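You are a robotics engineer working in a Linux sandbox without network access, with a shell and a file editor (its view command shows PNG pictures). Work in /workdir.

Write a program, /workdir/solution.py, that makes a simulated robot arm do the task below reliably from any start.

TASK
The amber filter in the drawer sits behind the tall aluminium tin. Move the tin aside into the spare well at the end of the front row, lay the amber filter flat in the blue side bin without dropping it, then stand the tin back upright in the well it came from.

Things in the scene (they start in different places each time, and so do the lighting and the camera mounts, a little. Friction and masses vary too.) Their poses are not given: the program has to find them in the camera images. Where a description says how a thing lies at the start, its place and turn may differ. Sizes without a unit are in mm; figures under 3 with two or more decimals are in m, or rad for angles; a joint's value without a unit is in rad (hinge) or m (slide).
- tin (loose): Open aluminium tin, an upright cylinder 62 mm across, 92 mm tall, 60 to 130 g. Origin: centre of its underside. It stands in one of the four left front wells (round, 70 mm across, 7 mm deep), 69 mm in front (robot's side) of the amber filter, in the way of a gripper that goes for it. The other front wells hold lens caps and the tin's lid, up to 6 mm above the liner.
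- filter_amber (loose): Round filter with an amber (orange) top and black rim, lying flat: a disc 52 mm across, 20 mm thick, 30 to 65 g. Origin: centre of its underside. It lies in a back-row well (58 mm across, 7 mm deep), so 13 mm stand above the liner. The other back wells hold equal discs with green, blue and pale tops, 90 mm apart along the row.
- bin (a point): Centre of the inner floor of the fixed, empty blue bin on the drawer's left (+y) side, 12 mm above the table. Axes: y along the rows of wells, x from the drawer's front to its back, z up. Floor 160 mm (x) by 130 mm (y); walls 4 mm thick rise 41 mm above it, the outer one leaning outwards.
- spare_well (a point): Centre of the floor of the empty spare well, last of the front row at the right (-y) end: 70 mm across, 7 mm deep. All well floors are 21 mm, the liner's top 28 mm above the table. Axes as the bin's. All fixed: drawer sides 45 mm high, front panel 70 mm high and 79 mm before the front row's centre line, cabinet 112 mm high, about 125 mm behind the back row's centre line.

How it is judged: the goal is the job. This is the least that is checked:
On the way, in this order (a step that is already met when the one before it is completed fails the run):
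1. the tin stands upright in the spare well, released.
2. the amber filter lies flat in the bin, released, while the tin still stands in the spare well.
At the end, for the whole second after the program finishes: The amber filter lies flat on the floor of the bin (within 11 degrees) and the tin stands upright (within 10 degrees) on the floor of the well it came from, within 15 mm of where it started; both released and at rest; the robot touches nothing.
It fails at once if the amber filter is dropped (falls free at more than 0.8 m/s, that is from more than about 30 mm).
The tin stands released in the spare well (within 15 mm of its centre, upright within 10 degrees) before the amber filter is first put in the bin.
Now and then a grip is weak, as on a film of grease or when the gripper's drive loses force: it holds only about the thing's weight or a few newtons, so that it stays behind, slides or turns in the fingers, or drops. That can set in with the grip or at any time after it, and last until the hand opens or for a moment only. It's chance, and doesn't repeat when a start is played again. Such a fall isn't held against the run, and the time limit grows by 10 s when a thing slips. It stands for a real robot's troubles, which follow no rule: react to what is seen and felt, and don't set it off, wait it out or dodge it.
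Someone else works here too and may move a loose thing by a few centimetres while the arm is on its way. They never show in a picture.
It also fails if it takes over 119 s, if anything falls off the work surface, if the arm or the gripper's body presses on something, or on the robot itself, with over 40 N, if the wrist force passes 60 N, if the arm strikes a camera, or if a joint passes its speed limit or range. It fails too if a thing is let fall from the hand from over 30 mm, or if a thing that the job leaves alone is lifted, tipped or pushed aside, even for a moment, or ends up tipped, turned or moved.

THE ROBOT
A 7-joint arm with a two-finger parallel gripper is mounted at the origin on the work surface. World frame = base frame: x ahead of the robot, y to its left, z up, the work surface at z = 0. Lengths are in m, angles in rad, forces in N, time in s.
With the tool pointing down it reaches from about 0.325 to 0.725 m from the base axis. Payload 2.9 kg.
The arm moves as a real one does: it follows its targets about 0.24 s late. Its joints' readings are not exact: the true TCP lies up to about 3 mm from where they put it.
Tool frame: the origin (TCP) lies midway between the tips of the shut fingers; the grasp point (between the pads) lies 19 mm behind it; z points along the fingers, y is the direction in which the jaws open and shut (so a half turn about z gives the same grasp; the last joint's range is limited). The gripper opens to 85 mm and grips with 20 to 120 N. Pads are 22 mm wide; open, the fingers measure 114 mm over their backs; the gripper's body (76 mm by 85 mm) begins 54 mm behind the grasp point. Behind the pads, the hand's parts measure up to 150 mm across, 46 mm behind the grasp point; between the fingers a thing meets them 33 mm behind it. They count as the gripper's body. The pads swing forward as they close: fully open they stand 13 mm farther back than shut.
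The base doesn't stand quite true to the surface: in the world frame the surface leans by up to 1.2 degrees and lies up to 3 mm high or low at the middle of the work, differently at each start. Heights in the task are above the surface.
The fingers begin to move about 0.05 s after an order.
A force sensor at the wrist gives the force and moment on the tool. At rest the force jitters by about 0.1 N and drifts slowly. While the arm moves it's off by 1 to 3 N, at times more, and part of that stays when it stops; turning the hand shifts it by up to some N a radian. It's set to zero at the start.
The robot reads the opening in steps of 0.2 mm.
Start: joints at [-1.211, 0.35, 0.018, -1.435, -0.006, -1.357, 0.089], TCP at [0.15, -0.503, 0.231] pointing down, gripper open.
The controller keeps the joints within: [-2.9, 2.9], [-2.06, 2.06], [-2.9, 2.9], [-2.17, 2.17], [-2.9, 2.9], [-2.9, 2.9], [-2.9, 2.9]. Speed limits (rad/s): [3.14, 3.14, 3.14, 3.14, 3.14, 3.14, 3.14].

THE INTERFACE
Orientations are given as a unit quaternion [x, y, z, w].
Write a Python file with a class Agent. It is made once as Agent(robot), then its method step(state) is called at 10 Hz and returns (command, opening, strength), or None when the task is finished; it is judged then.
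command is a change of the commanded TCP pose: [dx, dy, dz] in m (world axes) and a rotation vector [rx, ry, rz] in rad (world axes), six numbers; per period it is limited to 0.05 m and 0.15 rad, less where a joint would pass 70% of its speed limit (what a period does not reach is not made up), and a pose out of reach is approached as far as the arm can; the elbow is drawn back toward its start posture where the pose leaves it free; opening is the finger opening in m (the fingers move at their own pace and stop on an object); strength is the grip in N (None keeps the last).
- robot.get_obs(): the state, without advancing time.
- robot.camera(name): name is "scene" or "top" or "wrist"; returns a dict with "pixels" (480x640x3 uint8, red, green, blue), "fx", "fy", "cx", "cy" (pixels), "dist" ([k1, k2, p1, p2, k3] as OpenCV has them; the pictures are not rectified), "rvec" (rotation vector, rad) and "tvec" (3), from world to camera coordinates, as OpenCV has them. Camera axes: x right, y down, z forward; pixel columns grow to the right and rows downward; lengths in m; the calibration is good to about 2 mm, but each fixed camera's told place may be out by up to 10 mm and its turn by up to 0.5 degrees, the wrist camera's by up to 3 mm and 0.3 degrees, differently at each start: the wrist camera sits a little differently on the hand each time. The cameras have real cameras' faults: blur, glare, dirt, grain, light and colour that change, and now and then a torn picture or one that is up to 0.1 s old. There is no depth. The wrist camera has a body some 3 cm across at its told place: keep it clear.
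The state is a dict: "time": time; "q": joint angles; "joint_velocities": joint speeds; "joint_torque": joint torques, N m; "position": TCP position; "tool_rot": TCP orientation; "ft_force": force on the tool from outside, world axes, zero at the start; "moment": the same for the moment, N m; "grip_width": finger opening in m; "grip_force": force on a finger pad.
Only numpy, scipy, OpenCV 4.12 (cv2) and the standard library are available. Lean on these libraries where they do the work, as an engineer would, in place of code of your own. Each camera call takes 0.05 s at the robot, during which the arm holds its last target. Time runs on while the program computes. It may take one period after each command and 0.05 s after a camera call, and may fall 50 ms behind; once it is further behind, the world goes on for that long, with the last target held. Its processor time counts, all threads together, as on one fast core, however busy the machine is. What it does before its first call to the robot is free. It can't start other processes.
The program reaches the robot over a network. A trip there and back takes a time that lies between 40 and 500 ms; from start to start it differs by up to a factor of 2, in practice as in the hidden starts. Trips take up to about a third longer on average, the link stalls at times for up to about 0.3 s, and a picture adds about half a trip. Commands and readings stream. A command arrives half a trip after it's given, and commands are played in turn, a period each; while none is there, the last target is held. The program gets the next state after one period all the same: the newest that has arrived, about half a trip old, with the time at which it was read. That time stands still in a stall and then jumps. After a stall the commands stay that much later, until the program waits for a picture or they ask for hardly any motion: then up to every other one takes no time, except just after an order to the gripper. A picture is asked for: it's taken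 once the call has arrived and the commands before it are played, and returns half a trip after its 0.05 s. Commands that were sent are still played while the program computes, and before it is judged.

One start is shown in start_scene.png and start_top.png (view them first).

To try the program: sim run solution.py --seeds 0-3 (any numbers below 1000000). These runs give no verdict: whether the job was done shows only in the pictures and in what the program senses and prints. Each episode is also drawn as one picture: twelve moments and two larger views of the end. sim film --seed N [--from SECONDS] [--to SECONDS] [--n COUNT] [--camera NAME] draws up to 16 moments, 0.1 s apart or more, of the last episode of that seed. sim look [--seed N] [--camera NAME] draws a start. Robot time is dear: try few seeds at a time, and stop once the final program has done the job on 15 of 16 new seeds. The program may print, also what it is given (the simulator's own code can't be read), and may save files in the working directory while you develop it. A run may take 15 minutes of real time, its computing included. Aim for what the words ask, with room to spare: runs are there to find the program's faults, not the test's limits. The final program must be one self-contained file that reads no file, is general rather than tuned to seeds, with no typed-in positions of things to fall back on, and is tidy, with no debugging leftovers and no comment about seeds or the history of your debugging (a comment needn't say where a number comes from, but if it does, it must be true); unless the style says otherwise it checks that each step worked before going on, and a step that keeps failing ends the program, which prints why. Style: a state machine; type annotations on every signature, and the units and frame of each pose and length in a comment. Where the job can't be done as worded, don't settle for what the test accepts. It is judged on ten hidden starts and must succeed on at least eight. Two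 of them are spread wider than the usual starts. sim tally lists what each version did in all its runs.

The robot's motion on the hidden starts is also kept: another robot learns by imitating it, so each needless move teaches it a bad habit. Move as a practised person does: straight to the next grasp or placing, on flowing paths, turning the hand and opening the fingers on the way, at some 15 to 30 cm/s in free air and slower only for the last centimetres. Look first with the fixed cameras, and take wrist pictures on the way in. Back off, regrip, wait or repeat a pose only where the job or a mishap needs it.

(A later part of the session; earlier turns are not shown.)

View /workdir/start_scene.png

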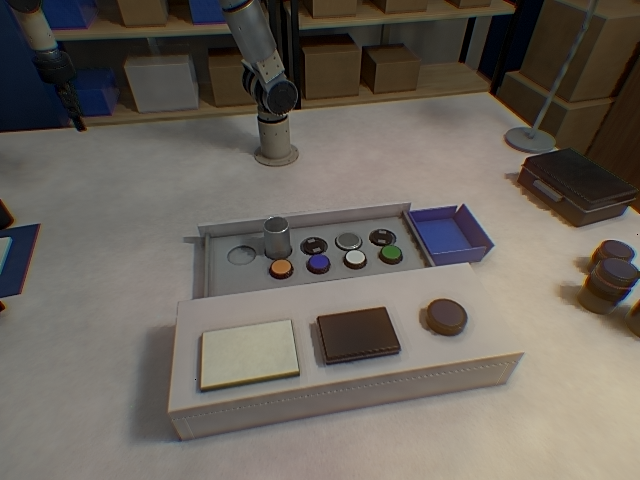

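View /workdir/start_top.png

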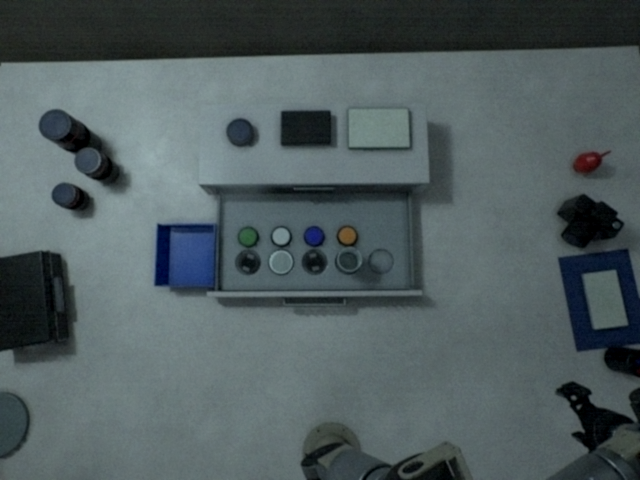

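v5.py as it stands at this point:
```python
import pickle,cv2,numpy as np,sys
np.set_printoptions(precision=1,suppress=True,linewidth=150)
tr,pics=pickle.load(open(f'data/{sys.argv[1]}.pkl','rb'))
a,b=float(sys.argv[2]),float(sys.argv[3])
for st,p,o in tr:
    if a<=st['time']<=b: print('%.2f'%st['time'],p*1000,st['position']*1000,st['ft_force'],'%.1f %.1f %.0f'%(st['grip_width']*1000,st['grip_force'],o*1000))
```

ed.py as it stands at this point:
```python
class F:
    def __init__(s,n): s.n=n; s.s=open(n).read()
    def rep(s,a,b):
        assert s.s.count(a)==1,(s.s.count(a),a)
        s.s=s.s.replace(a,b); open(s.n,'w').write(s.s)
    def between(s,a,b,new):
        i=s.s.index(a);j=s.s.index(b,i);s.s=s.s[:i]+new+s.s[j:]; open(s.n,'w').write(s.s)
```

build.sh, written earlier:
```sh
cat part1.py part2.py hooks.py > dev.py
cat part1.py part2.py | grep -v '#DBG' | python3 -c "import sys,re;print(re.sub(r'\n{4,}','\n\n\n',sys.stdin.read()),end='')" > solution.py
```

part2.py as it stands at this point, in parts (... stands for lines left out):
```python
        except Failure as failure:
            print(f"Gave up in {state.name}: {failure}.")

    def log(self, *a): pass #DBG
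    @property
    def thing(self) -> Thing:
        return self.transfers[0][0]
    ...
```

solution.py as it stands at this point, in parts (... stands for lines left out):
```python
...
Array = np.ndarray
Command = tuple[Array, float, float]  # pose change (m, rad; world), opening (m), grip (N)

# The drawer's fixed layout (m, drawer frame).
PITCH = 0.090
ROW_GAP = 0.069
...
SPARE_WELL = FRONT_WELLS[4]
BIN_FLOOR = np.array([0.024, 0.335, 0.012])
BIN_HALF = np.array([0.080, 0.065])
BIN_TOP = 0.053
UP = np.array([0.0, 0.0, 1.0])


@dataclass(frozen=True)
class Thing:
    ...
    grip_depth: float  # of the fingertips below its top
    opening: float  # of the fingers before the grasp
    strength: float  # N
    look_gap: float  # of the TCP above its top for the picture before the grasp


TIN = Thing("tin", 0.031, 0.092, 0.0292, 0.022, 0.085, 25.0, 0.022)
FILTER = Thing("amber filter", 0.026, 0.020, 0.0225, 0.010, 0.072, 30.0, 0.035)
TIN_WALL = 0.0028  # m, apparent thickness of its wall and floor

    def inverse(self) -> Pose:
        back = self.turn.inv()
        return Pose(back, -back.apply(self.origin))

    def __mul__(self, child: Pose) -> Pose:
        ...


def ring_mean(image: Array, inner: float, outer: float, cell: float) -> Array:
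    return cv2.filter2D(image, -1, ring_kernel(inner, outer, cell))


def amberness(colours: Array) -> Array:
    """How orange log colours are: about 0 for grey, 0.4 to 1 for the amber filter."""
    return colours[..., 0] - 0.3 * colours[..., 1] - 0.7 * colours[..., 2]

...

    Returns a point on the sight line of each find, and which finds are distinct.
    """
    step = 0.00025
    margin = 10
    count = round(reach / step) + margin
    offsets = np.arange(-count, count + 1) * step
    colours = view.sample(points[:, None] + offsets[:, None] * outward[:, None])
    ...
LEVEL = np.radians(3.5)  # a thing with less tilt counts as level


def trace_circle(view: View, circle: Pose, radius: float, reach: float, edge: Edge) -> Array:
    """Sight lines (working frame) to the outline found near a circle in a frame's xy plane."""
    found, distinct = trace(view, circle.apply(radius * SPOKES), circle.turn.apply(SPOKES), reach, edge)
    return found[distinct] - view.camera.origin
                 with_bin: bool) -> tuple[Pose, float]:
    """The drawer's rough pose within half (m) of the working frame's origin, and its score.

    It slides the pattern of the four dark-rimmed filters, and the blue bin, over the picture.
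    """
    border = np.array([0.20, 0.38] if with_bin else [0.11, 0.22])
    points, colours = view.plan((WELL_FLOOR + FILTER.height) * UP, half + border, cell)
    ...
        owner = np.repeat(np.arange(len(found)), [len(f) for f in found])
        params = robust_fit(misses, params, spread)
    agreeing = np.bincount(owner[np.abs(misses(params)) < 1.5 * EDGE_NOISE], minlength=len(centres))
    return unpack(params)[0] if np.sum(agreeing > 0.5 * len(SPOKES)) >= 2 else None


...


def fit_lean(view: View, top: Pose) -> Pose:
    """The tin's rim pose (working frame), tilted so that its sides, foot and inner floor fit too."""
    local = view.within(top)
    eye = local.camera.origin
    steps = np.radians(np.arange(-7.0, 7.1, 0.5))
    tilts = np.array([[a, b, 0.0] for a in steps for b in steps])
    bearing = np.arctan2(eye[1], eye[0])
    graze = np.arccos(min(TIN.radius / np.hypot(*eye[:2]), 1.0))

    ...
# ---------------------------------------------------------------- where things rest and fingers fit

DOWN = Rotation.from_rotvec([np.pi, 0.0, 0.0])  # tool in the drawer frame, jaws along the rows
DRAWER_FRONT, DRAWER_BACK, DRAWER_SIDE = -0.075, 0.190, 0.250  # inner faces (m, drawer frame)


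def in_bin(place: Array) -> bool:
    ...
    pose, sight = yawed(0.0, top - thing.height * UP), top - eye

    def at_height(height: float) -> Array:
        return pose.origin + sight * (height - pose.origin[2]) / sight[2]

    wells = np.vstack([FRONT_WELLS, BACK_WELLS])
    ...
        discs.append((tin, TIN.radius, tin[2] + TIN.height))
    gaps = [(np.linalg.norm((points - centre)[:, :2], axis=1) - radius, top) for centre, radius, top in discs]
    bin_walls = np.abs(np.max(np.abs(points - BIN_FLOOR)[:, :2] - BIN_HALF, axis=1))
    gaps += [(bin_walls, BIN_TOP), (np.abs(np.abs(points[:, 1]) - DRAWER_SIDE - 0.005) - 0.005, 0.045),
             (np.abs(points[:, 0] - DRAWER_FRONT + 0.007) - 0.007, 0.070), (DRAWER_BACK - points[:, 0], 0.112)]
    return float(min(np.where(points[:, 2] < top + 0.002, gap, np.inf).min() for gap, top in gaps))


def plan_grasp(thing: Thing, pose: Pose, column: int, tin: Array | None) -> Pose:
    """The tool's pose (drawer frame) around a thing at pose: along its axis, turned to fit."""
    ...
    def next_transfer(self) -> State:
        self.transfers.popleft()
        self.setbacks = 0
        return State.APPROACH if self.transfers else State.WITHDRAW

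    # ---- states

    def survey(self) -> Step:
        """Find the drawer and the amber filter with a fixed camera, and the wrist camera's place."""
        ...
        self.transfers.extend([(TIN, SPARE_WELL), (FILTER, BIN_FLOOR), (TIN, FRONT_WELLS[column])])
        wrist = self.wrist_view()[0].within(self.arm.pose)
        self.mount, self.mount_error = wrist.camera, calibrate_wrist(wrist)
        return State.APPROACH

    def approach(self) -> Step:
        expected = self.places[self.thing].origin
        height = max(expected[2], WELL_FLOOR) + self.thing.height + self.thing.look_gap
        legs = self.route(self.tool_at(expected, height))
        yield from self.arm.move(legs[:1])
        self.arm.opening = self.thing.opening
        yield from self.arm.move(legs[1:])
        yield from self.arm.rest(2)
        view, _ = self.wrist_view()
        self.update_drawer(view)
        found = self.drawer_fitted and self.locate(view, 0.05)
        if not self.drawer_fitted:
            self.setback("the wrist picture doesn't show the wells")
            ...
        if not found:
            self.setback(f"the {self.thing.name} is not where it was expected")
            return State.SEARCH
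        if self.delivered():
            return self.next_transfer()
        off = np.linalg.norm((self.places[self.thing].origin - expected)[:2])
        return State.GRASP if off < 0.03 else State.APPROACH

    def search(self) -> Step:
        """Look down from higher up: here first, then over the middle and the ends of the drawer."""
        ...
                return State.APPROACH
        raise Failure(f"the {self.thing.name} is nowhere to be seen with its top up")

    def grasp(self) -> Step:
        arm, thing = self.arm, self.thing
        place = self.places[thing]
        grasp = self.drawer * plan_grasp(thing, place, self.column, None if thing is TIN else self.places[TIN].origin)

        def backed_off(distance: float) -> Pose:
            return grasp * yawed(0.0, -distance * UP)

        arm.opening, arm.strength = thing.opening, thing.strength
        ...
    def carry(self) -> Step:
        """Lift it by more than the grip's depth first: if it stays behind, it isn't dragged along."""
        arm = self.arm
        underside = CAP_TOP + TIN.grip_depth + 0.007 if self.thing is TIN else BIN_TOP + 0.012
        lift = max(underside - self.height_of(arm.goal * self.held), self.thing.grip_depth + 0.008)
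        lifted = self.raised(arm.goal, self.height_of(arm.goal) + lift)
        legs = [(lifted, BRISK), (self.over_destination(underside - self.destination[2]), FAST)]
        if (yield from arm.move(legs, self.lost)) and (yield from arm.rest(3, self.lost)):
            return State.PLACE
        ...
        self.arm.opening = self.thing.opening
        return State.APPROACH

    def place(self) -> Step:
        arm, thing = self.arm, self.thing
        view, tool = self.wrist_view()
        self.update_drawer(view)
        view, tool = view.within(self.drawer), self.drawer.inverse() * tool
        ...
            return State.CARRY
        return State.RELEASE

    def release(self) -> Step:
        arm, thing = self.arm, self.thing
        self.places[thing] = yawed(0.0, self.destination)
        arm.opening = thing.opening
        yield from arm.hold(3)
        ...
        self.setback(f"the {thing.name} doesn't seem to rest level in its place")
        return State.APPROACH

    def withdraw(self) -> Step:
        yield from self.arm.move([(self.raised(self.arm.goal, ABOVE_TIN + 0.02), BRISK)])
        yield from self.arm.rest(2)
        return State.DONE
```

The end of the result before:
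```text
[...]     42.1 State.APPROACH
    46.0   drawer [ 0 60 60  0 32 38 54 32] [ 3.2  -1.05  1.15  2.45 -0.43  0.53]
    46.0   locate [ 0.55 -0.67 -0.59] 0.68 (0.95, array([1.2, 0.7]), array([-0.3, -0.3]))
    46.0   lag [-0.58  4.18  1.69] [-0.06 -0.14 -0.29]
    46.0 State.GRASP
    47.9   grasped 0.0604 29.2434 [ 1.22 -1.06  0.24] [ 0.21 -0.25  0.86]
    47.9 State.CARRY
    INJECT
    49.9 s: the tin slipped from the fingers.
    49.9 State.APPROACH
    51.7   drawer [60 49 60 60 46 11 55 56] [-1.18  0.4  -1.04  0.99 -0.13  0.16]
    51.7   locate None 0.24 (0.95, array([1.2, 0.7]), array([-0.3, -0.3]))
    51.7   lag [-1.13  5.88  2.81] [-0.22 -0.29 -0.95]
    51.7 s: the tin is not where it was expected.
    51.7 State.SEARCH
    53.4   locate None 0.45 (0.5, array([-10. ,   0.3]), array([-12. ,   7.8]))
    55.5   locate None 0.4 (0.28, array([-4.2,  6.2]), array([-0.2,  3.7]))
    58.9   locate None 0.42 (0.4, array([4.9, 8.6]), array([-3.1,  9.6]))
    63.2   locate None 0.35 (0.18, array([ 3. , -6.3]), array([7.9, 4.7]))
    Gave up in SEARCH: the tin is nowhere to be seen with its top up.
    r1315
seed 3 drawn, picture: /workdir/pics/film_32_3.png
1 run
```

```bash
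cd /workdir; python3 v5.py r1315 48.8 51.2; python3 - <<'E'
import pickle,cv2,numpy as np
tr,pics=pickle.load(open('/workdir/data/r1315.pkl','rb'));A=[pics[i][1]['pixels'] for i in (3,4,9,11,12,15,16,17,18)]
cv2.imwrite('/workdir/w.png',np.vstack([np.hstack(A[i:i+3]) for i in(0,3,6)])[...,::-1])
E
sim film --seed 3 --from 49.2 --to 50.8 --n 16 --camera scene
```

View /workdir/w.png

```text
48.89 [505.7 -99.3 123.9] [ 505.2 -220.3   86.6] [ 0.3 -0.3 -1.3] 60.4 29.1 48
49.00 [505.3 -74.8 124.1] [ 505.4 -219.8   97.7] [ 0.3 -0.7 -0.6] 60.4 29.2 48
49.10 [505.  -50.3 124.4] [ 505.3 -218.1  107.4] [-0.8 -0.7 -0.7] 60.4 29.2 48
49.20 [504.6 -25.8 124.7] [ 505.9 -213.8  116.4] [-0.2 -2.7  0.9] 60.4 29.2 48
49.32 [504.2  -1.3 125. ] [ 508.4 -190.9  121.5] [-0.3 -0.9  1.1] 60.4 29.2 48
49.41 [503.9  21.2 125.2] [ 509.1 -166.5  123.2] [0.4 0.6 0.3] 60.4 29.2 48
49.51 [503.7  37.5 125.4] [ 509.4 -141.8  124.4] [-0.8  0.6 -0. ] 60.4 29.2 48
49.55 [503.5  45.7 125.5] [ 509.1 -132.7  124.8] [-0.7 -0.1  2.4] 64.0 0.0 48
49.64 [503.5  47.7 125.5] [ 508.9 -111.3  125.6] [-0.4 -0.6  1.2] 68.1 0.0 48
49.82 [503.5  47.7 125.5] [508.2 -68.1 126.3] [-0.5 -0.8  0.6] 54.9 0.0 48
49.91 [503.5  47.7 126.7] [507.8 -45.7 126.6] [-1.1 -1.5  1.1] 48.0 0.0 85
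50.01 [503.5  45.7 130.3] [507.2 -21.3 126.9] [-0.5 -0.   0.3] 48.0 0.0 85
50.03 [503.8  37.9 135. ] [507.1 -15.4 127. ] [-1.7 -0.   1.2] 48.0 0.0 85
50.13 [504.4  22.3 138.4] [506.5   7.1 127.3] [-0.3  0.5  0.7] 48.0 0.0 85
50.30 [505.3   0.9 139.3] [505.4  34.4 127.5] [-0.2  0.8  0.6] 48.0 0.0 85
50.40 [506.3 -20.5 139.1] [504.6  42.  127. ] [-0.3 -0.2  0.8] 48.0 0.0 85
50.50 [507.  -36.1 138.9] [504.1  45.7 126.8] [-0.5 -0.   1. ] 51.5 0.0 85
50.53 [507.4 -43.9 138.9] [504.   46.5 126.7] [-0.4 -0.1  0.7] 56.4 0.0 85
50.63 [507.5 -45.8 138.8] [503.9  48.  126.7] [-0.1  0.   0.7] 70.5 0.0 85
50.81 [507.5 -45.8 138.8] [501.6  44.8 127.9] [-0.5  0.8  0.4] 85.0 0.0 85
50.85 [507.5 -45.8 138.8] [501.2  42.3 129.1] [-1.   0.3  0.6] 85.0 0.0 85
50.95 [507.5 -45.8 140.6] [502.7  32.6 133.2] [-0.2  1.4  1.1] 85.0 0.0 85
picture: /workdir/pics/part_0_3.png
```

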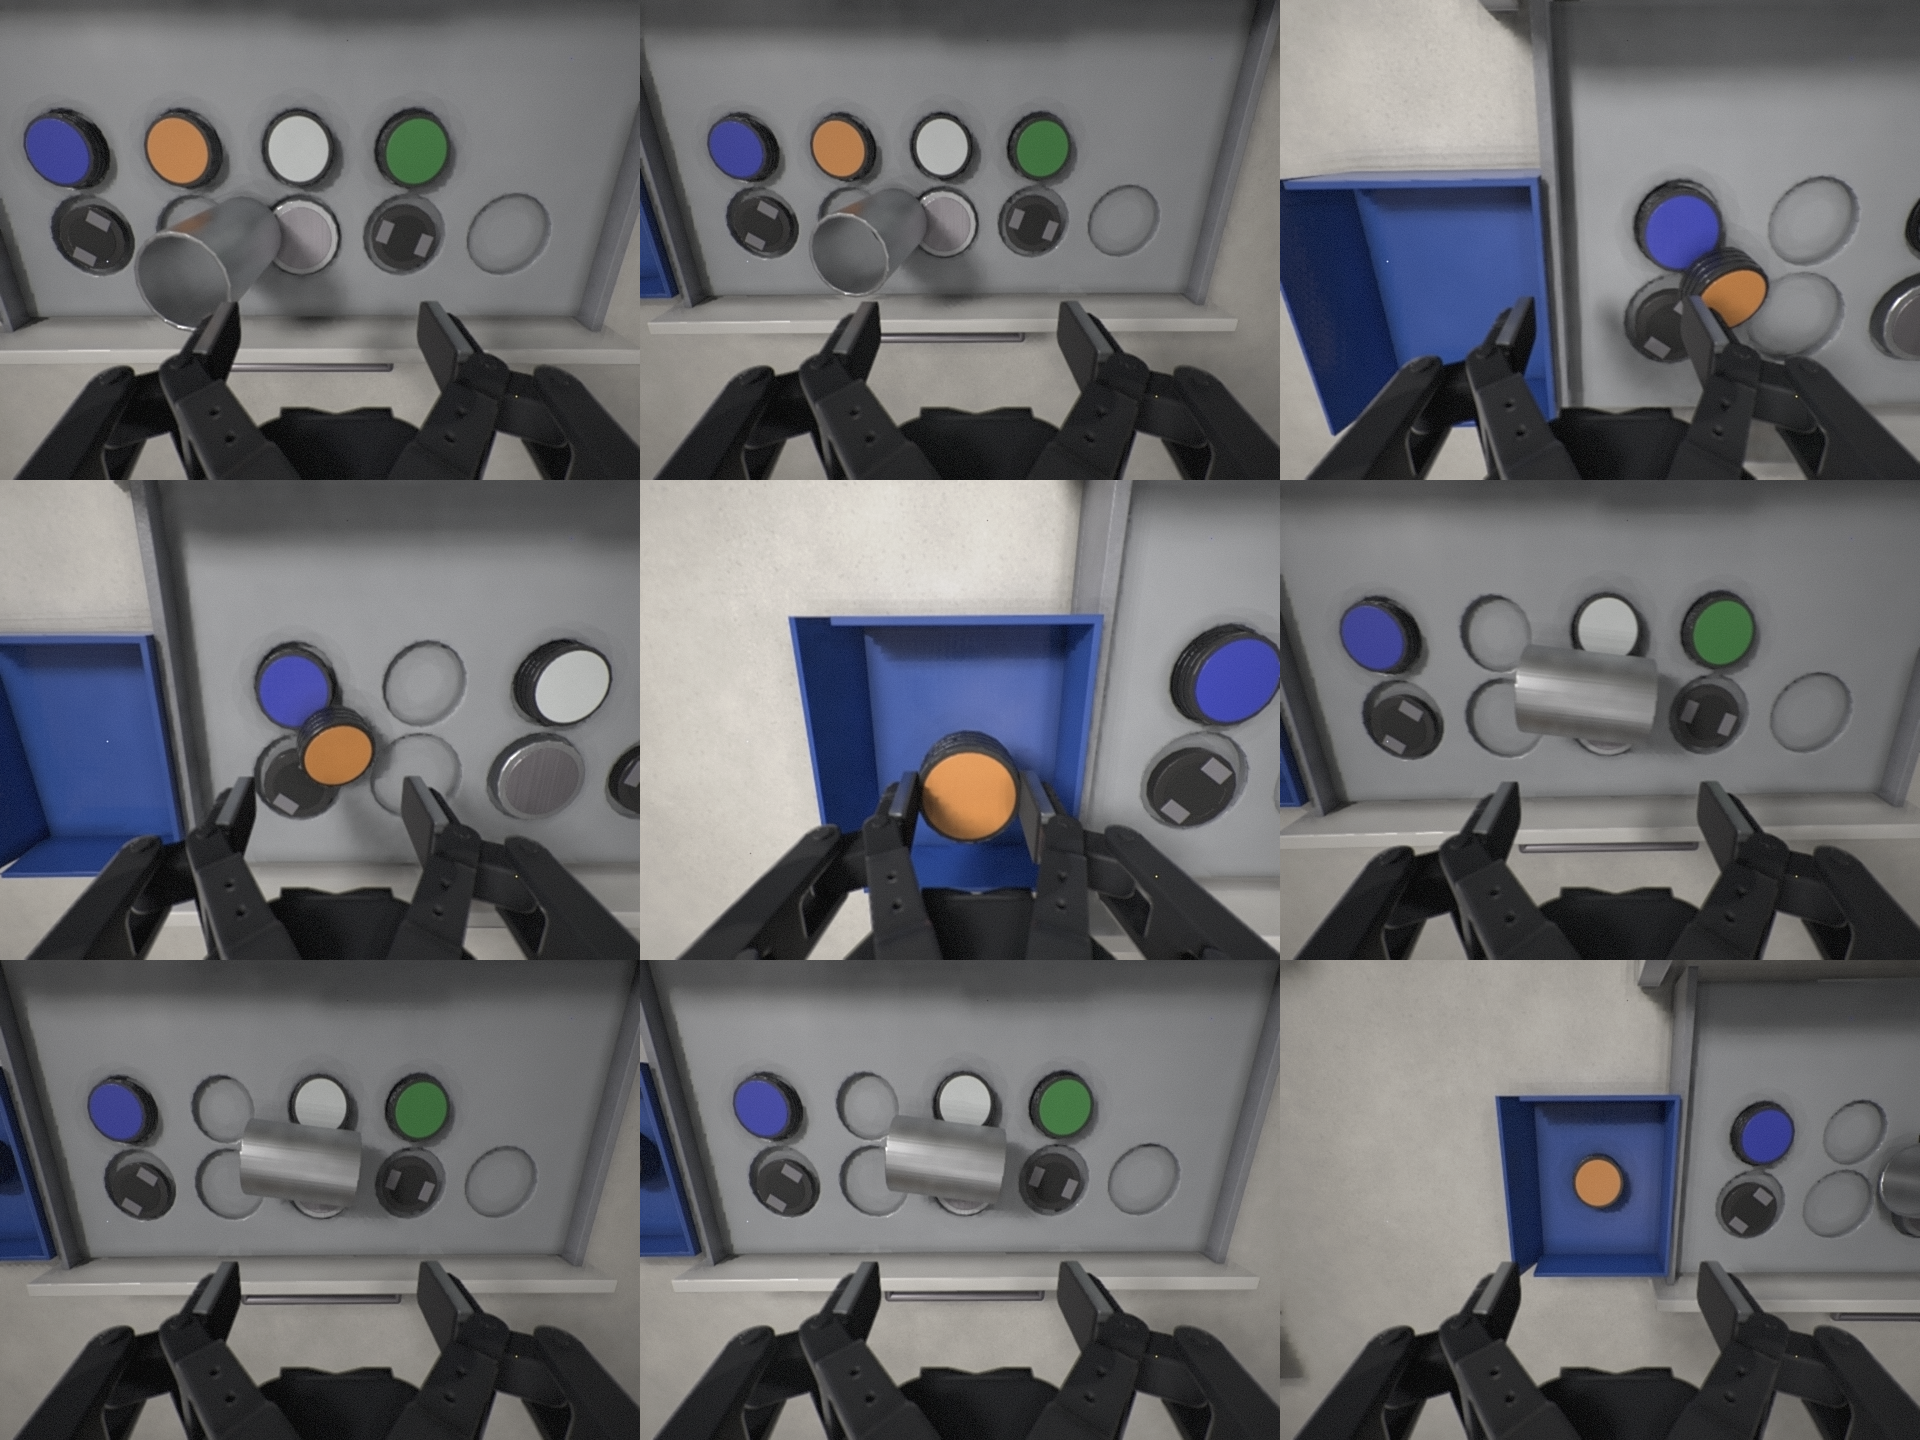

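```bash
cd /workdir; python3 - <<'E'
from ed import F
p=F('part1.py')
p.rep("agreeing > 0.5 * len(SPOKES)","agreeing > 0.45 * len(SPOKES)")
p.rep("    look_gap: float  # of the TCP above its top for the picture before the grasp\n","    look_gap: float  # of the TCP above its top for the picture before the grasp\n    speed: float  # m/s, at which it is carried\n")
p.between('TIN = Thing(',"TIN_WALL",'''TIN = Thing("tin", radius=0.031, height=0.092, mark_radius=0.0292, grip_depth=0.022,
            opening=0.085, strength=25.0, look_gap=0.022, speed=0.17)
FILTER = Thing("amber filter", radius=0.026, height=0.020, mark_radius=0.0225, grip_depth=0.010,
               opening=0.072, strength=30.0, look_gap=0.035, speed=0.22)
''')
p.rep("# The drawer's fixed layout (m, drawer frame).","# The rigid layout of drawer and bin (m, drawer frame); where it stands is found in the pictures.")
p.rep("BIN_TOP = 0.053\n","BIN_TOP = 0.053\nDRAWER_FRONT, DRAWER_BACK, DRAWER_SIDE = -0.075, 0.190, 0.250  # inner faces\nFRONT_TOP, CABINET_TOP, SIDE_TOP = 0.070, 0.112, 0.045\n")
p.rep("    return cv2.filter2D(image, -1, ring_kernel","    \"\"\"The mean between two radii (m) around each cell (m) of an image.\"\"\"\n    return cv2.filter2D(image, -1, ring_kernel")
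p.rep("about 0 for grey, 0.4 to 1 for the amber filter","about 0 for grey, about 0.6 for the amber filter")
p.rep("    step = 0.00025\n    margin = 10\n","    step, margin = 0.00025, 10  # m, steps\n")
p.rep("        return Pose(back, -back","        return Pose(back, -back")
p.rep('''def trace_circle(view: View, circle: Pose, radius: float, reach: float, edge: Edge) -> Array:
    """Sight lines (working frame) to the outline found near a circle in a frame's xy plane."""''','''def trace_circle(view: View, circle: Pose, radius: float, reach: float, edge: Edge) -> Array:
    """Sight lines (working frame) to the outline within reach (m) of a circle (m) in a frame's xy plane."""''')
p.rep("""    It slides the pattern of the four dark-rimmed filters, and the blue bin, over the picture.
""","""    It slides the pattern of the four dark-rimmed filters, and the blue bin, over the picture,
    in steps of cell (m) and at each of the yaws (rad).
""")
p.rep('''    """The tin's rim pose (working frame), tilted so that its sides, foot and inner floor fit too."""
''','''    """The tin's rim pose (working frame), tilted so that its sides, foot and inner floor fit too.

    The sides and foot may be darker or brighter than what is behind them; the floor, which
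    counts only where it shows through the mouth, is darker than the wall.
    """
''')
q=F('part2.py')
q.rep("DRAWER_FRONT, DRAWER_BACK, DRAWER_SIDE = -0.075, 0.190, 0.250  # inner faces (m, drawer frame)\n","")
q.between("    gaps += [(bin_walls","    return float(min(np.where",'''    gaps += [(bin_walls, BIN_TOP),
             (np.abs(np.abs(points[:, 1]) - DRAWER_SIDE - 0.005) - 0.005, SIDE_TOP),
             (np.abs(points[:, 0] - DRAWER_FRONT + 0.007) - 0.007, FRONT_TOP),
             (DRAWER_BACK - points[:, 0], CABINET_TOP)]
''')
q.rep("self.destination[2]), FAST)]","self.destination[2]), self.thing.speed)]")
q.rep("""        yield from self.arm.move(legs[:1])
        self.arm.opening = self.thing.opening
        yield from self.arm.move(legs[1:])
""","""        yield from self.arm.move(legs[:-1])
        self.arm.opening = self.thing.opening
        yield from self.arm.move(legs[-1:])
""")
q.rep("self.locate(view, 0.05)","self.locate(view, 0.06)")
q.rep("""        if self.delivered():
            return self.next_transfer()
        off = np.linalg.norm((self.places[self.thing].origin - expected)[:2])
        return State.GRASP if off < 0.03 else State.APPROACH
""","""        return self.after_sighting(expected)
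""")
q.rep("""0.18):
                return State.APPROACH""","""0.18):
                return self.after_sighting(place)""")
q.rep("    # ---- states\n",'''    def after_sighting(self, below_hand: Array) -> State:
        """What to do with a thing just located from above a place (m, drawer frame)."""
        if self.delivered():
            return self.next_transfer()
        off = np.linalg.norm((self.places[self.thing].origin - below_hand)[:2])
        return State.GRASP if off < 0.03 else State.APPROACH

    # ---- states
''')
q.rep("    def approach(self) -> Step:\n",'    def approach(self) -> Step:\n        """Go just above where the thing was last known to be, and look."""\n')
q.rep("    def grasp(self) -> Step:\n",'    def grasp(self) -> Step:\n        """Go down around the thing, close, and check the width and force of the grip."""\n')
q.rep("    def place(self) -> Step:\n",'    def place(self) -> Step:\n        """Take the place and the held thing from one picture, and lower it until it is down."""\n')
q.rep("    def release(self) -> Step:\n",'    def release(self) -> Step:\n        """Open, and check in a picture that the thing rests where it should."""\n')
q.rep("    def withdraw(self) -> Step:\n",'    def withdraw(self) -> Step:\n        """Rise clear of the tin."""\n')
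q.rep("            return grasp * yawed(0.0, -distance","            \"\"\"The tool pose (world) a distance (m) short of the grasp.\"\"\"\n            return grasp * yawed(0.0, -distance")
q.rep("        underside = CAP_TOP","        # Height (m, drawer frame) of the thing's underside on the way.\n        underside = CAP_TOP")
q.rep("        return pose.origin + sight *","        \"\"\"The underside's place (m, drawer frame) if it is at that height (m).\"\"\"\n        return pose.origin + sight *")
q.rep("    def log(self, *a): pass #DBG\n","    def log(self, *a): pass #DBG\n")
E
sh build.sh; awk 'length>120{print FILENAME": "FNR}' solution.py; sed -n '/^# -* where things/,$p' solution.py; grep -n DBG solution.py; OMP_NUM_THREADS=1 python3 -c "import solution"
```

```text
# ---------------------------------------------------------------- where things rest and fingers fit

DOWN = Rotation.from_rotvec([np.pi, 0.0, 0.0])  # tool in the drawer frame, jaws along the rows


def in_bin(place: Array) -> bool:
    """Whether a point (m, drawer frame) is over the bin's floor."""
    return bool(np.all(np.abs(place - BIN_FLOOR)[:2] < BIN_HALF))


def seated(thing: Thing, pose: Pose, eye: Array) -> Pose:
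    """A resting thing's pose (drawer frame), its height taken from the floor it lies on, if known.

    A picture gives the sight line from eye (m, drawer frame) far better than the distance along it.
    """
    if pose.tilt > LEVEL:
        return pose
    top = pose.apply(thing.height * UP)
    pose, sight = yawed(0.0, top - thing.height * UP), top - eye

    def at_height(height: float) -> Array:
        """The underside's place (m, drawer frame) if it is at that height (m)."""
        return pose.origin + sight * (height - pose.origin[2]) / sight[2]

    wells = np.vstack([FRONT_WELLS, BACK_WELLS])
    if in_bin(pose.origin):
        floor = BIN_FLOOR[2]
    elif np.linalg.norm(wells - at_height(WELL_FLOOR), axis=1).min() < 0.010:
        floor = WELL_FLOOR
    else:
        floor = LINER_TOP
    return Pose(pose.turn, at_height(floor)) if abs(pose.origin[2] - floor) < 0.006 else pose


def tip_setback(opening: float) -> float:
    """How far the fingertips stand behind the TCP (m) at an opening (m)."""
    return 0.0569 - float(np.sqrt(0.0571**2 - (opening / 2 - 0.0048) ** 2))


def clearance(points: Array, column: int, tin: Array | None) -> float:
    """Least level distance (m) from points (m, drawer frame) to what stands as high as they do.

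    column: that of the tin's own well and the amber filter's; tin: where it stands, if not handled.
    """
    discs = [(well, FILTER.radius + 0.002, WELL_FLOOR + FILTER.height) for well in np.delete(BACK_WELLS, column, 0)]
    discs += [(well, WELL_RADIUS, CAP_TOP) for well in np.delete(FRONT_WELLS[:4], column, 0)]
    if tin is not None:
        discs.append((tin, TIN.radius, tin[2] + TIN.height))
    gaps = [(np.linalg.norm((points - centre)[:, :2], axis=1) - radius, top) for centre, radius, top in discs]
    bin_walls = np.abs(np.max(np.abs(points - BIN_FLOOR)[:, :2] - BIN_HALF, axis=1))
    gaps += [(bin_walls, BIN_TOP),
             (np.abs(np.abs(points[:, 1]) - DRAWER_SIDE - 0.005) - 0.005, SIDE_TOP),
             (np.abs(points[:, 0] - DRAWER_FRONT + 0.007) - 0.007, FRONT_TOP),
             (DRAWER_BACK - points[:, 0], CABINET_TOP)]
    return float(min(np.where(points[:, 2] < top + 0.002, gap, np.inf).min() for gap, top in gaps))


def plan_grasp(thing: Thing, pose: Pose, column: int, tin: Array | None) -> Pose:
    """The tool's pose (drawer frame) around a thing at pose: along its axis, turned to fit."""
    depth = thing.grip_depth + tip_setback(2 * thing.radius)
    half, tip = thing.opening / 2, -tip_setback(thing.opening)
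    # Half width, distance from the axis and height (m, tool frame): fingers, links, body.
    corners = [(0.011, half, tip), (0.011, half + 0.015, tip), (0.020, 0.075, -0.060), (0.038, 0.043, -0.073)]
    hand = np.array([[i * x, j * y, z] for x, y, z in corners for i in (-1, 0, 1) for j in (-1, 1)])
    yaws = sorted(np.radians(np.arange(-90, 91, 10)), key=abs)
    grasps = [pose * yawed(yaw, (thing.height - depth) * UP) * Pose(DOWN, np.zeros(3)) for yaw in yaws]
    return max(grasps, key=lambda grasp: min(clearance(grasp.apply(hand), column, tin), 0.004))


# ---------------------------------------------------------------- motion

PERIOD = 0.1  # s
START_TCP = np.array([0.1496, -0.5033, 0.2313])  # m, world
FAST, BRISK, SLOW = 0.25, 0.12, 0.04  # m/s: in free air, close to things, the last centimetre
TURN_SPEED = 0.8  # rad/s
SMOOTHING = np.array([1.0, 3.0, 4.0, 3.0, 1.0]) / 12  # weights of the latest set points

Leg = tuple[Pose, float]  # a tool pose (world) and the speed to it (m/s)
Motion = Generator[Command, None, bool]


def never() -> bool:
    return False


class Arm:
    """Streams smooth commands and keeps track of the commanded tool pose (world frame)."""

    def __init__(self, state: dict[str, Any]) -> None:
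        self.state = state
        self.opening = TIN.opening  # m
        self.strength = TIN.strength  # N
        # The controller starts with the start pose as its target, from which the readings stray.
        self.sent = Pose(Rotation.align_vectors(-UP, self.pose.axis)[0] * self.pose.turn, START_TCP)
        self.set_points = deque([self.sent] * len(SMOOTHING), maxlen=len(SMOOTHING))

    @property
    def pose(self) -> Pose:
        """The measured tool pose (world)."""
        return Pose(Rotation.from_quat(self.state["tool_rot"]), np.array(self.state["position"], float))

    @property
    def goal(self) -> Pose:
        """The tool pose (world) at which the arm would come to rest."""
        return self.set_points[-1]

    @property
    def force(self) -> Array:
        """On the tool (N, world axes)."""
        return np.array(self.state["ft_force"], float)

    @property
    def lag(self) -> Array:
        """The measured TCP less its goal (m, world axes)."""
        return self.pose.origin - self.goal.origin

    def command(self, set_point: Pose) -> Command:
        """One period's command; averaging the set points rounds off corners, starts and stops."""
        self.set_points.append(set_point)
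        turn = Rotation.concatenate([p.turn for p in self.set_points]).mean(SMOOTHING)
        origin = SMOOTHING @ np.array([p.origin for p in self.set_points])
        change = np.concatenate([origin - self.sent.origin, (turn * self.sent.turn.inv()).as_rotvec()])
        self.sent = Pose(turn, origin)
        return change, self.opening, self.strength

    def hold(self, periods: int) -> Generator[Command, None, None]:
        for _ in range(periods):
            yield self.command(self.goal)

    def move(self, legs: Sequence[Leg], stop: Callable[[], bool] = never) -> Motion:
        """Run through the legs, leaving the next move to flow on; False if stop cut it short."""
        for end, speed in legs:
            start = self.goal
            shift, turn = end.origin - start.origin, (end.turn * start.turn.inv()).as_rotvec()
            periods = round(max(np.linalg.norm(shift) / speed, np.linalg.norm(turn) / TURN_SPEED) / PERIOD + 0.25)
            for share in np.linspace(0.0, 1.0, max(periods, 1) + 1)[1:]:
                if stop():
                    return False
                turned = Rotation.from_rotvec(share * turn) * start.turn
                yield self.command(Pose(turned, start.origin + share * shift))
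        return True

    def rest(self, periods: int, stop: Callable[[], bool] = never) -> Motion:
        """Finish the move and give the arm some periods to catch up; False if stop cut it short."""
        for _ in range(len(SMOOTHING) - 1 + periods):
            if stop():
                return False
            yield self.command(self.goal)
        return True

    def wait(self, done: Callable[[], bool], periods: int) -> Motion:
        """Hold until done, for at most so many periods; whether it came about."""
        for _ in range(periods):
            if done():
                return True
            yield self.command(self.goal)
        return done()

    def pressed(self, limit: float) -> Callable[[], bool]:
        """A test of whether the tool's force has changed by more than limit (N) since now."""
        baseline = self.force
        return lambda: bool(np.linalg.norm(self.force - baseline) > limit)


# ---------------------------------------------------------------- the job


class State(Enum):
    SURVEY = auto()  # find the drawer with the top camera
    APPROACH = auto()  # go above the thing and locate it with the wrist camera
    SEARCH = auto()  # look further afield for a thing that is not where it was expected
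    GRASP = auto()
    CARRY = auto()  # lift it and bring it above its place
    PLACE = auto()  # see how it hangs in the hand and set it down
    RELEASE = auto()  # let go and check how it rests
    WITHDRAW = auto()
    DONE = auto()


class Failure(Exception):
    """The job can't go on."""


Step = Generator[Command, None, State]

MAX_SETBACKS = 5  # for each of the three transfers
BUMP = 10.0  # N, a change of force that means the open hand has met something
TOUCH = 5.0  # N, the same for a thing that is being set down
WORK_CENTRE = yawed(0.0, [0.55, 0.0, 0.0])  # middle of the arm's reach (world), where the search is centred
ABOVE_TIN = WELL_FLOOR + TIN.height + TIN.look_gap  # TCP height (m, drawer frame) that clears the tin
ABOVE_WALLS = 0.075  # TCP height (m, drawer frame) that clears the bin and all that lies in the drawer


class Agent:
    """A state machine: each state is a generator of commands that returns the next state."""

    def __init__(self, robot: Any) -> None:
        cv2.setNumThreads(1)
        self.robot = robot
        self.arm: Arm
        self.program: Generator[Command, None, None] | None = None
        self.mount = yawed(0.0, np.zeros(3))  # told wrist camera pose, tool frame
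        self.mount_error = np.zeros(3)  # m, camera frame
        self.drawer = WORK_CENTRE  # world frame
        self.drawer_fitted = False  # whether a wrist picture has confirmed it
        self.column = 0  # of the amber filter's well and the tin's
        self.transfers: deque[tuple[Thing, Array]] = deque()  # what goes where (m, drawer frame)
        self.places: dict[Thing, Pose] = {}  # last known, drawer frame
        self.held = yawed(0.0, np.zeros(3))  # the carried thing, tool frame
        self.setbacks = 0

    def step(self, state: dict[str, Any]) -> Command | None:
        if self.program is None:
            self.arm = Arm(state)
            self.program = self.run()
        self.arm.state = state
        return next(self.program, None)

    def run(self) -> Generator[Command, None, None]:
        handlers: dict[State, Callable[[], Step]] = {
            State.SURVEY: self.survey, State.APPROACH: self.approach, State.SEARCH: self.search,
            State.GRASP: self.grasp, State.CARRY: self.carry, State.PLACE: self.place,
            State.RELEASE: self.release, State.WITHDRAW: self.withdraw}
        state = State.SURVEY
        try:
            while state is not State.DONE:
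                state = yield from handlers[state]()
            print("Done: the amber filter lies in the bin and the tin is back in its well.")
        except Failure as failure:
            print(f"Gave up in {state.name}: {failure}.")

    @property
    def thing(self) -> Thing:
        return self.transfers[0][0]

    @property
    def destination(self) -> Array:
        """Of the present transfer (m, drawer frame)."""
        return self.transfers[0][1]

    def setback(self, reason: str) -> None:
        """Report a step that didn't work, and end the job if that keeps happening."""
        self.setbacks += 1
        if self.setbacks > MAX_SETBACKS:
            raise Failure(f"{reason}, after {MAX_SETBACKS} other setbacks in this transfer")
        print(f"{self.arm.state['time']:.1f} s: {reason}.")

    # ---- sensing

    def holding(self) -> bool:
        """Whether the fingers stand as far apart as the thing is wide."""
        return abs(self.arm.state["grip_width"] - 2 * self.thing.radius) < 0.005

    def lost(self) -> bool:
        """Whether the fingers have closed on nothing."""
        return self.arm.state["grip_width"] < 2 * self.thing.radius - 0.009

    def wrist_view(self) -> tuple[View, Pose]:
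        """A wrist picture and the tool's pose when it was taken, both in the world frame."""
        view = View.from_shot(self.robot.camera("wrist"))
        self.arm.state = self.robot.get_obs()
        return view.shifted(self.mount_error), view.camera * self.mount.inverse()

    def update_drawer(self, view: View) -> bool:
        """Correct the drawer's pose from a wrist view (world frame); whether it was recognised."""
        expected = self.drawer
        if self.drawer_fitted:
            spread = np.array([0.002, 0.002, 0.002, 0.005, 0.003, 0.003])
        else:
            spread = np.array([0.010, 0.010, 0.010, 0.012, 0.008, 0.020])
            rough, _ = match_drawer(view.within(expected), (0.036, 0.036), np.radians([-1.5, 0, 1.5]), 0.002, False)
            expected = expected * rough
        correction = fit_drawer(view.within(expected), self.column, spread)
        if correction is not None:
            self.drawer, self.drawer_fitted = expected * correction, True
        return correction is not None

    def locate(self, view: View, span: float) -> bool:
        """Seek the resting thing within span (m) of its last known place, in a world-frame view."""
        view = view.within(self.drawer)
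        near = self.places[self.thing].origin * [1, 1, 0] + WELL_FLOOR * UP
        pose = find_tin(view, near, span, (0.0, 0.009)) if self.thing is TIN else find_filter(view, near, span)
        if pose is not None:
            self.places[self.thing] = seated(self.thing, pose, view.camera.origin)
        return pose is not None

    def delivered(self) -> bool:
        """Whether the thing was last seen resting level on the floor of its destination."""
        pose = self.places[self.thing]
        offset = pose.origin - self.destination
        within = np.linalg.norm(offset[:2]) < 0.007 if self.thing is TIN else in_bin(pose.origin)
        return bool(within and pose.tilt < LEVEL and abs(offset[2]) < 0.002)

    # ---- paths

    def tool_at(self, place: Array, height: float) -> Pose:
        """The tool pointing down (world) over a place, at a height (m, drawer frame)."""
        return self.drawer * Pose(DOWN, np.array([place[0], place[1], height]))

    def raised(self, pose: Pose, height: float) -> Pose:
        """A tool pose (world), moved straight up or down to a height (m, drawer frame)."""
        return Pose(pose.turn, pose.origin + (height - self.height_of(pose)) * self.drawer.axis)

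    def height_of(self, pose: Pose) -> float:
        """Of a world pose (m, drawer frame)."""
        return float(self.drawer.inverse().apply(pose.origin)[2])

    def route(self, end: Pose) -> list[Leg]:
        """Legs for the empty hand to a pose (world): up and out, then clear of the tin on the way."""
        start = self.arm.goal
        tin = self.drawer.apply(self.places[TIN].origin)
        at_tin = np.linalg.norm((start.origin - tin)[:2]) < 0.06
        exit_height = ABOVE_TIN if at_tin else ABOVE_WALLS
        legs: list[Leg] = []
        if self.height_of(start) < exit_height - 0.005:
            start = self.raised(start, exit_height)
            legs.append((start, BRISK))
        shift = end.origin - start.origin
        share = 0.08 / max(float(np.linalg.norm(shift[:2])), 1e-6)
        if share < 1.0 and at_tin and self.height_of(end) < self.height_of(start):
            legs.append((self.raised(Pose(start.turn, start.origin + share * shift), self.height_of(start)), FAST))
        elif self.thing is TIN and self.height_of(start) < self.height_of(end) - 0.005:
            level = end.origin - min(2 * share, 1.0) * shift
            legs.append((self.raised(Pose(end.turn, level), self.height_of(end)), FAST))
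        return legs + [(end, FAST)]

    def over_destination(self, gap: float) -> Pose:
        """The tool pose (world) that holds the thing upright, gap (m) above its destination."""
        upright, _ = Rotation.align_vectors(UP, DOWN.apply(self.held.axis))
        turn = upright * DOWN
        return self.drawer * Pose(turn, self.destination + gap * UP - turn.apply(self.held.origin))

    def next_transfer(self) -> State:
        self.transfers.popleft()
        self.setbacks = 0
        return State.APPROACH if self.transfers else State.WITHDRAW

    def after_sighting(self, below_hand: Array) -> State:
        """What to do with a thing just located from above a place (m, drawer frame)."""
        if self.delivered():
            return self.next_transfer()
        off = np.linalg.norm((self.places[self.thing].origin - below_hand)[:2])
        return State.GRASP if off < 0.03 else State.APPROACH

    # ---- states

    def survey(self) -> Step:
        """Find the drawer and the amber filter with a fixed camera, and the wrist camera's place."""
        name = ("top", "scene")[self.setbacks % 2]
        view = View.from_shot(self.robot.camera(name))
        rough, score = match_drawer(view.within(WORK_CENTRE), (0.21, 0.33), np.radians(np.arange(-30, 31)), 0.003, True)
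        self.drawer = WORK_CENTRE * rough
        column = amber_column(view.within(self.drawer))
        if score < 1.4 or column is None:
            self.setback(f"the {name} picture doesn't show the drawer with the amber filter")
            yield from self.arm.hold(1)
            return State.SURVEY
        self.column = column
        self.places = {TIN: yawed(0.0, FRONT_WELLS[column]), FILTER: yawed(0.0, BACK_WELLS[column])}
        self.transfers.extend([(TIN, SPARE_WELL), (FILTER, BIN_FLOOR), (TIN, FRONT_WELLS[column])])
        wrist = self.wrist_view()[0].within(self.arm.pose)
        self.mount, self.mount_error = wrist.camera, calibrate_wrist(wrist)
        return State.APPROACH

    def approach(self) -> Step:
        """Go just above where the thing was last known to be, and look."""
        expected = self.places[self.thing].origin
        height = max(expected[2], WELL_FLOOR) + self.thing.height + self.thing.look_gap
        legs = self.route(self.tool_at(expected, height))
        yield from self.arm.move(legs[:-1])
        self.arm.opening = self.thing.opening
        yield from self.arm.move(legs[-1:])
        yield from self.arm.rest(2)
        view, _ = self.wrist_view()
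        self.update_drawer(view)
        found = self.drawer_fitted and self.locate(view, 0.06)
        if not self.drawer_fitted:
            self.setback("the wrist picture doesn't show the wells")
            return State.APPROACH
        if not found:
            self.setback(f"the {self.thing.name} is not where it was expected")
            return State.SEARCH
        return self.after_sighting(expected)

    def search(self) -> Step:
        """Look down from higher up: here first, then over the middle and the ends of the drawer."""
        for place in (self.places[self.thing].origin, FRONT_WELLS[2], BIN_FLOOR, SPARE_WELL):
            end = self.tool_at(place, ABOVE_TIN + 0.05)
            yield from self.arm.move([(self.raised(self.arm.goal, ABOVE_TIN + 0.05), FAST), (end, FAST)])
            self.arm.opening = TIN.opening
            yield from self.arm.rest(2)
            self.places[self.thing] = yawed(0.0, place)
            if self.locate(self.wrist_view()[0], 0.18):
                return self.after_sighting(place)
        raise Failure(f"the {self.thing.name} is nowhere to be seen with its top up")

    def grasp(self) -> Step:
        """Go down around the thing, close, and check the width and force of the grip."""
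        arm, thing = self.arm, self.thing
        place = self.places[thing]
        grasp = self.drawer * plan_grasp(thing, place, self.column, None if thing is TIN else self.places[TIN].origin)

        def backed_off(distance: float) -> Pose:
            """The tool pose (world) a distance (m) short of the grasp."""
            return grasp * yawed(0.0, -distance * UP)

        arm.opening, arm.strength = thing.opening, thing.strength
        bumped = arm.pressed(BUMP)
        legs = [(backed_off(thing.grip_depth + 0.012), BRISK), (backed_off(0.008), BRISK), (grasp, SLOW)]
        if not ((yield from arm.move(legs, bumped)) and (yield from arm.rest(1, bumped))):
            self.setback(f"the hand met something on its way down to the {thing.name}")
            return State.APPROACH
        arm.opening = 2 * thing.radius - 0.014
        yield from arm.wait(lambda: arm.state["grip_force"] > 0.5 * thing.strength, 20)
        if not self.holding() or arm.state["grip_force"] < 0.5 * thing.strength:
            self.setback(f"the fingers have no firm hold on the {thing.name}")
            yield from self.open_hand(thing.opening)
            return State.APPROACH
        held = arm.pose.inverse() * self.drawer * place
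        self.held = Pose(held.turn, held.origin * [1, 0, 1])  # closing centres it between the pads
        return State.CARRY

    def open_hand(self, opening: float) -> Motion:
        """Open to a width (m) and wait for the fingers."""
        self.arm.opening = opening
        return (yield from self.arm.wait(lambda: self.arm.state["grip_width"] > opening - 0.004, 20))

    def carry(self) -> Step:
        """Lift it by more than the grip's depth first: if it stays behind, it isn't dragged along."""
        arm = self.arm
        # Height (m, drawer frame) of the thing's underside on the way.
        underside = CAP_TOP + TIN.grip_depth + 0.007 if self.thing is TIN else BIN_TOP + 0.012
        lift = max(underside - self.height_of(arm.goal * self.held), self.thing.grip_depth + 0.008)
        lifted = self.raised(arm.goal, self.height_of(arm.goal) + lift)
        legs = [(lifted, BRISK), (self.over_destination(underside - self.destination[2]), self.thing.speed)]
        if (yield from arm.move(legs, self.lost)) and (yield from arm.rest(3, self.lost)):
            return State.PLACE
        return self.slipped()

    def slipped(self) -> State:
        """Expect the thing below where the hand was when the fingers closed on nothing."""
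        self.setback(f"the {self.thing.name} slipped from the fingers")
        below = self.drawer.inverse().apply(self.arm.pose.origin)
        self.places[self.thing] = yawed(0.0, [below[0], below[1], LINER_TOP])
        self.arm.opening = self.thing.opening
        return State.APPROACH

    def place(self) -> Step:
        """Take the place and the held thing from one picture, and lower it until it is down."""
        arm, thing = self.arm, self.thing
        view, tool = self.wrist_view()
        self.update_drawer(view)
        view, tool = view.within(self.drawer), self.drawer.inverse() * tool
        near = (tool * self.held).origin
        seen = find_tin(view, near, 0.015, (0.0, -0.009, -0.018)) if thing is TIN else find_filter(view, near, 0.015)
        if seen is not None:
            change = (tool * self.held).inverse() * seen
            unmoved = np.linalg.norm(change.origin) < 0.003 and change.tilt < LEVEL
            self.held = self.held * (yawed(0.0, change.origin / 2) if unmoved else change)
        touched = arm.pressed(TOUCH)

        def stop() -> bool:
            return touched() or self.lost()

        legs = [(self.over_destination(0.014), BRISK), (self.over_destination(0.0005), SLOW)]
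        if (yield from arm.move(legs, stop)):
            yield from arm.wait(lambda: stop() or arm.lag[2] < 0.0015, 25)
        if self.lost():
            return self.slipped()
        # The tin must get past the well's edge; the filter may rest on any floor it has reached.
        if self.height_of(arm.pose * self.held) - self.destination[2] > (0.0045 if thing is TIN else 0.020):
            self.setback(f"the {thing.name} met something on its way down")
            return State.CARRY
        return State.RELEASE

    def release(self) -> Step:
        """Open, and check in a picture that the thing rests where it should."""
        arm, thing = self.arm, self.thing
        self.places[thing] = yawed(0.0, self.destination)
        arm.opening = thing.opening
        yield from arm.hold(3)
        view, _ = self.wrist_view()
        found = self.locate(view, 0.03)
        if not (yield from self.open_hand(thing.opening)):
            raise Failure("the fingers don't open")
        if found and self.delivered():
            return self.next_transfer()
        self.setback(f"the {thing.name} doesn't seem to rest level in its place")
        return State.APPROACH

    def withdraw(self) -> Step:
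        """Rise clear of the tin."""
        yield from self.arm.move([(self.raised(self.arm.goal, ABOVE_TIN + 0.02), BRISK)])
        yield from self.arm.rest(2)
        return State.DONE
```

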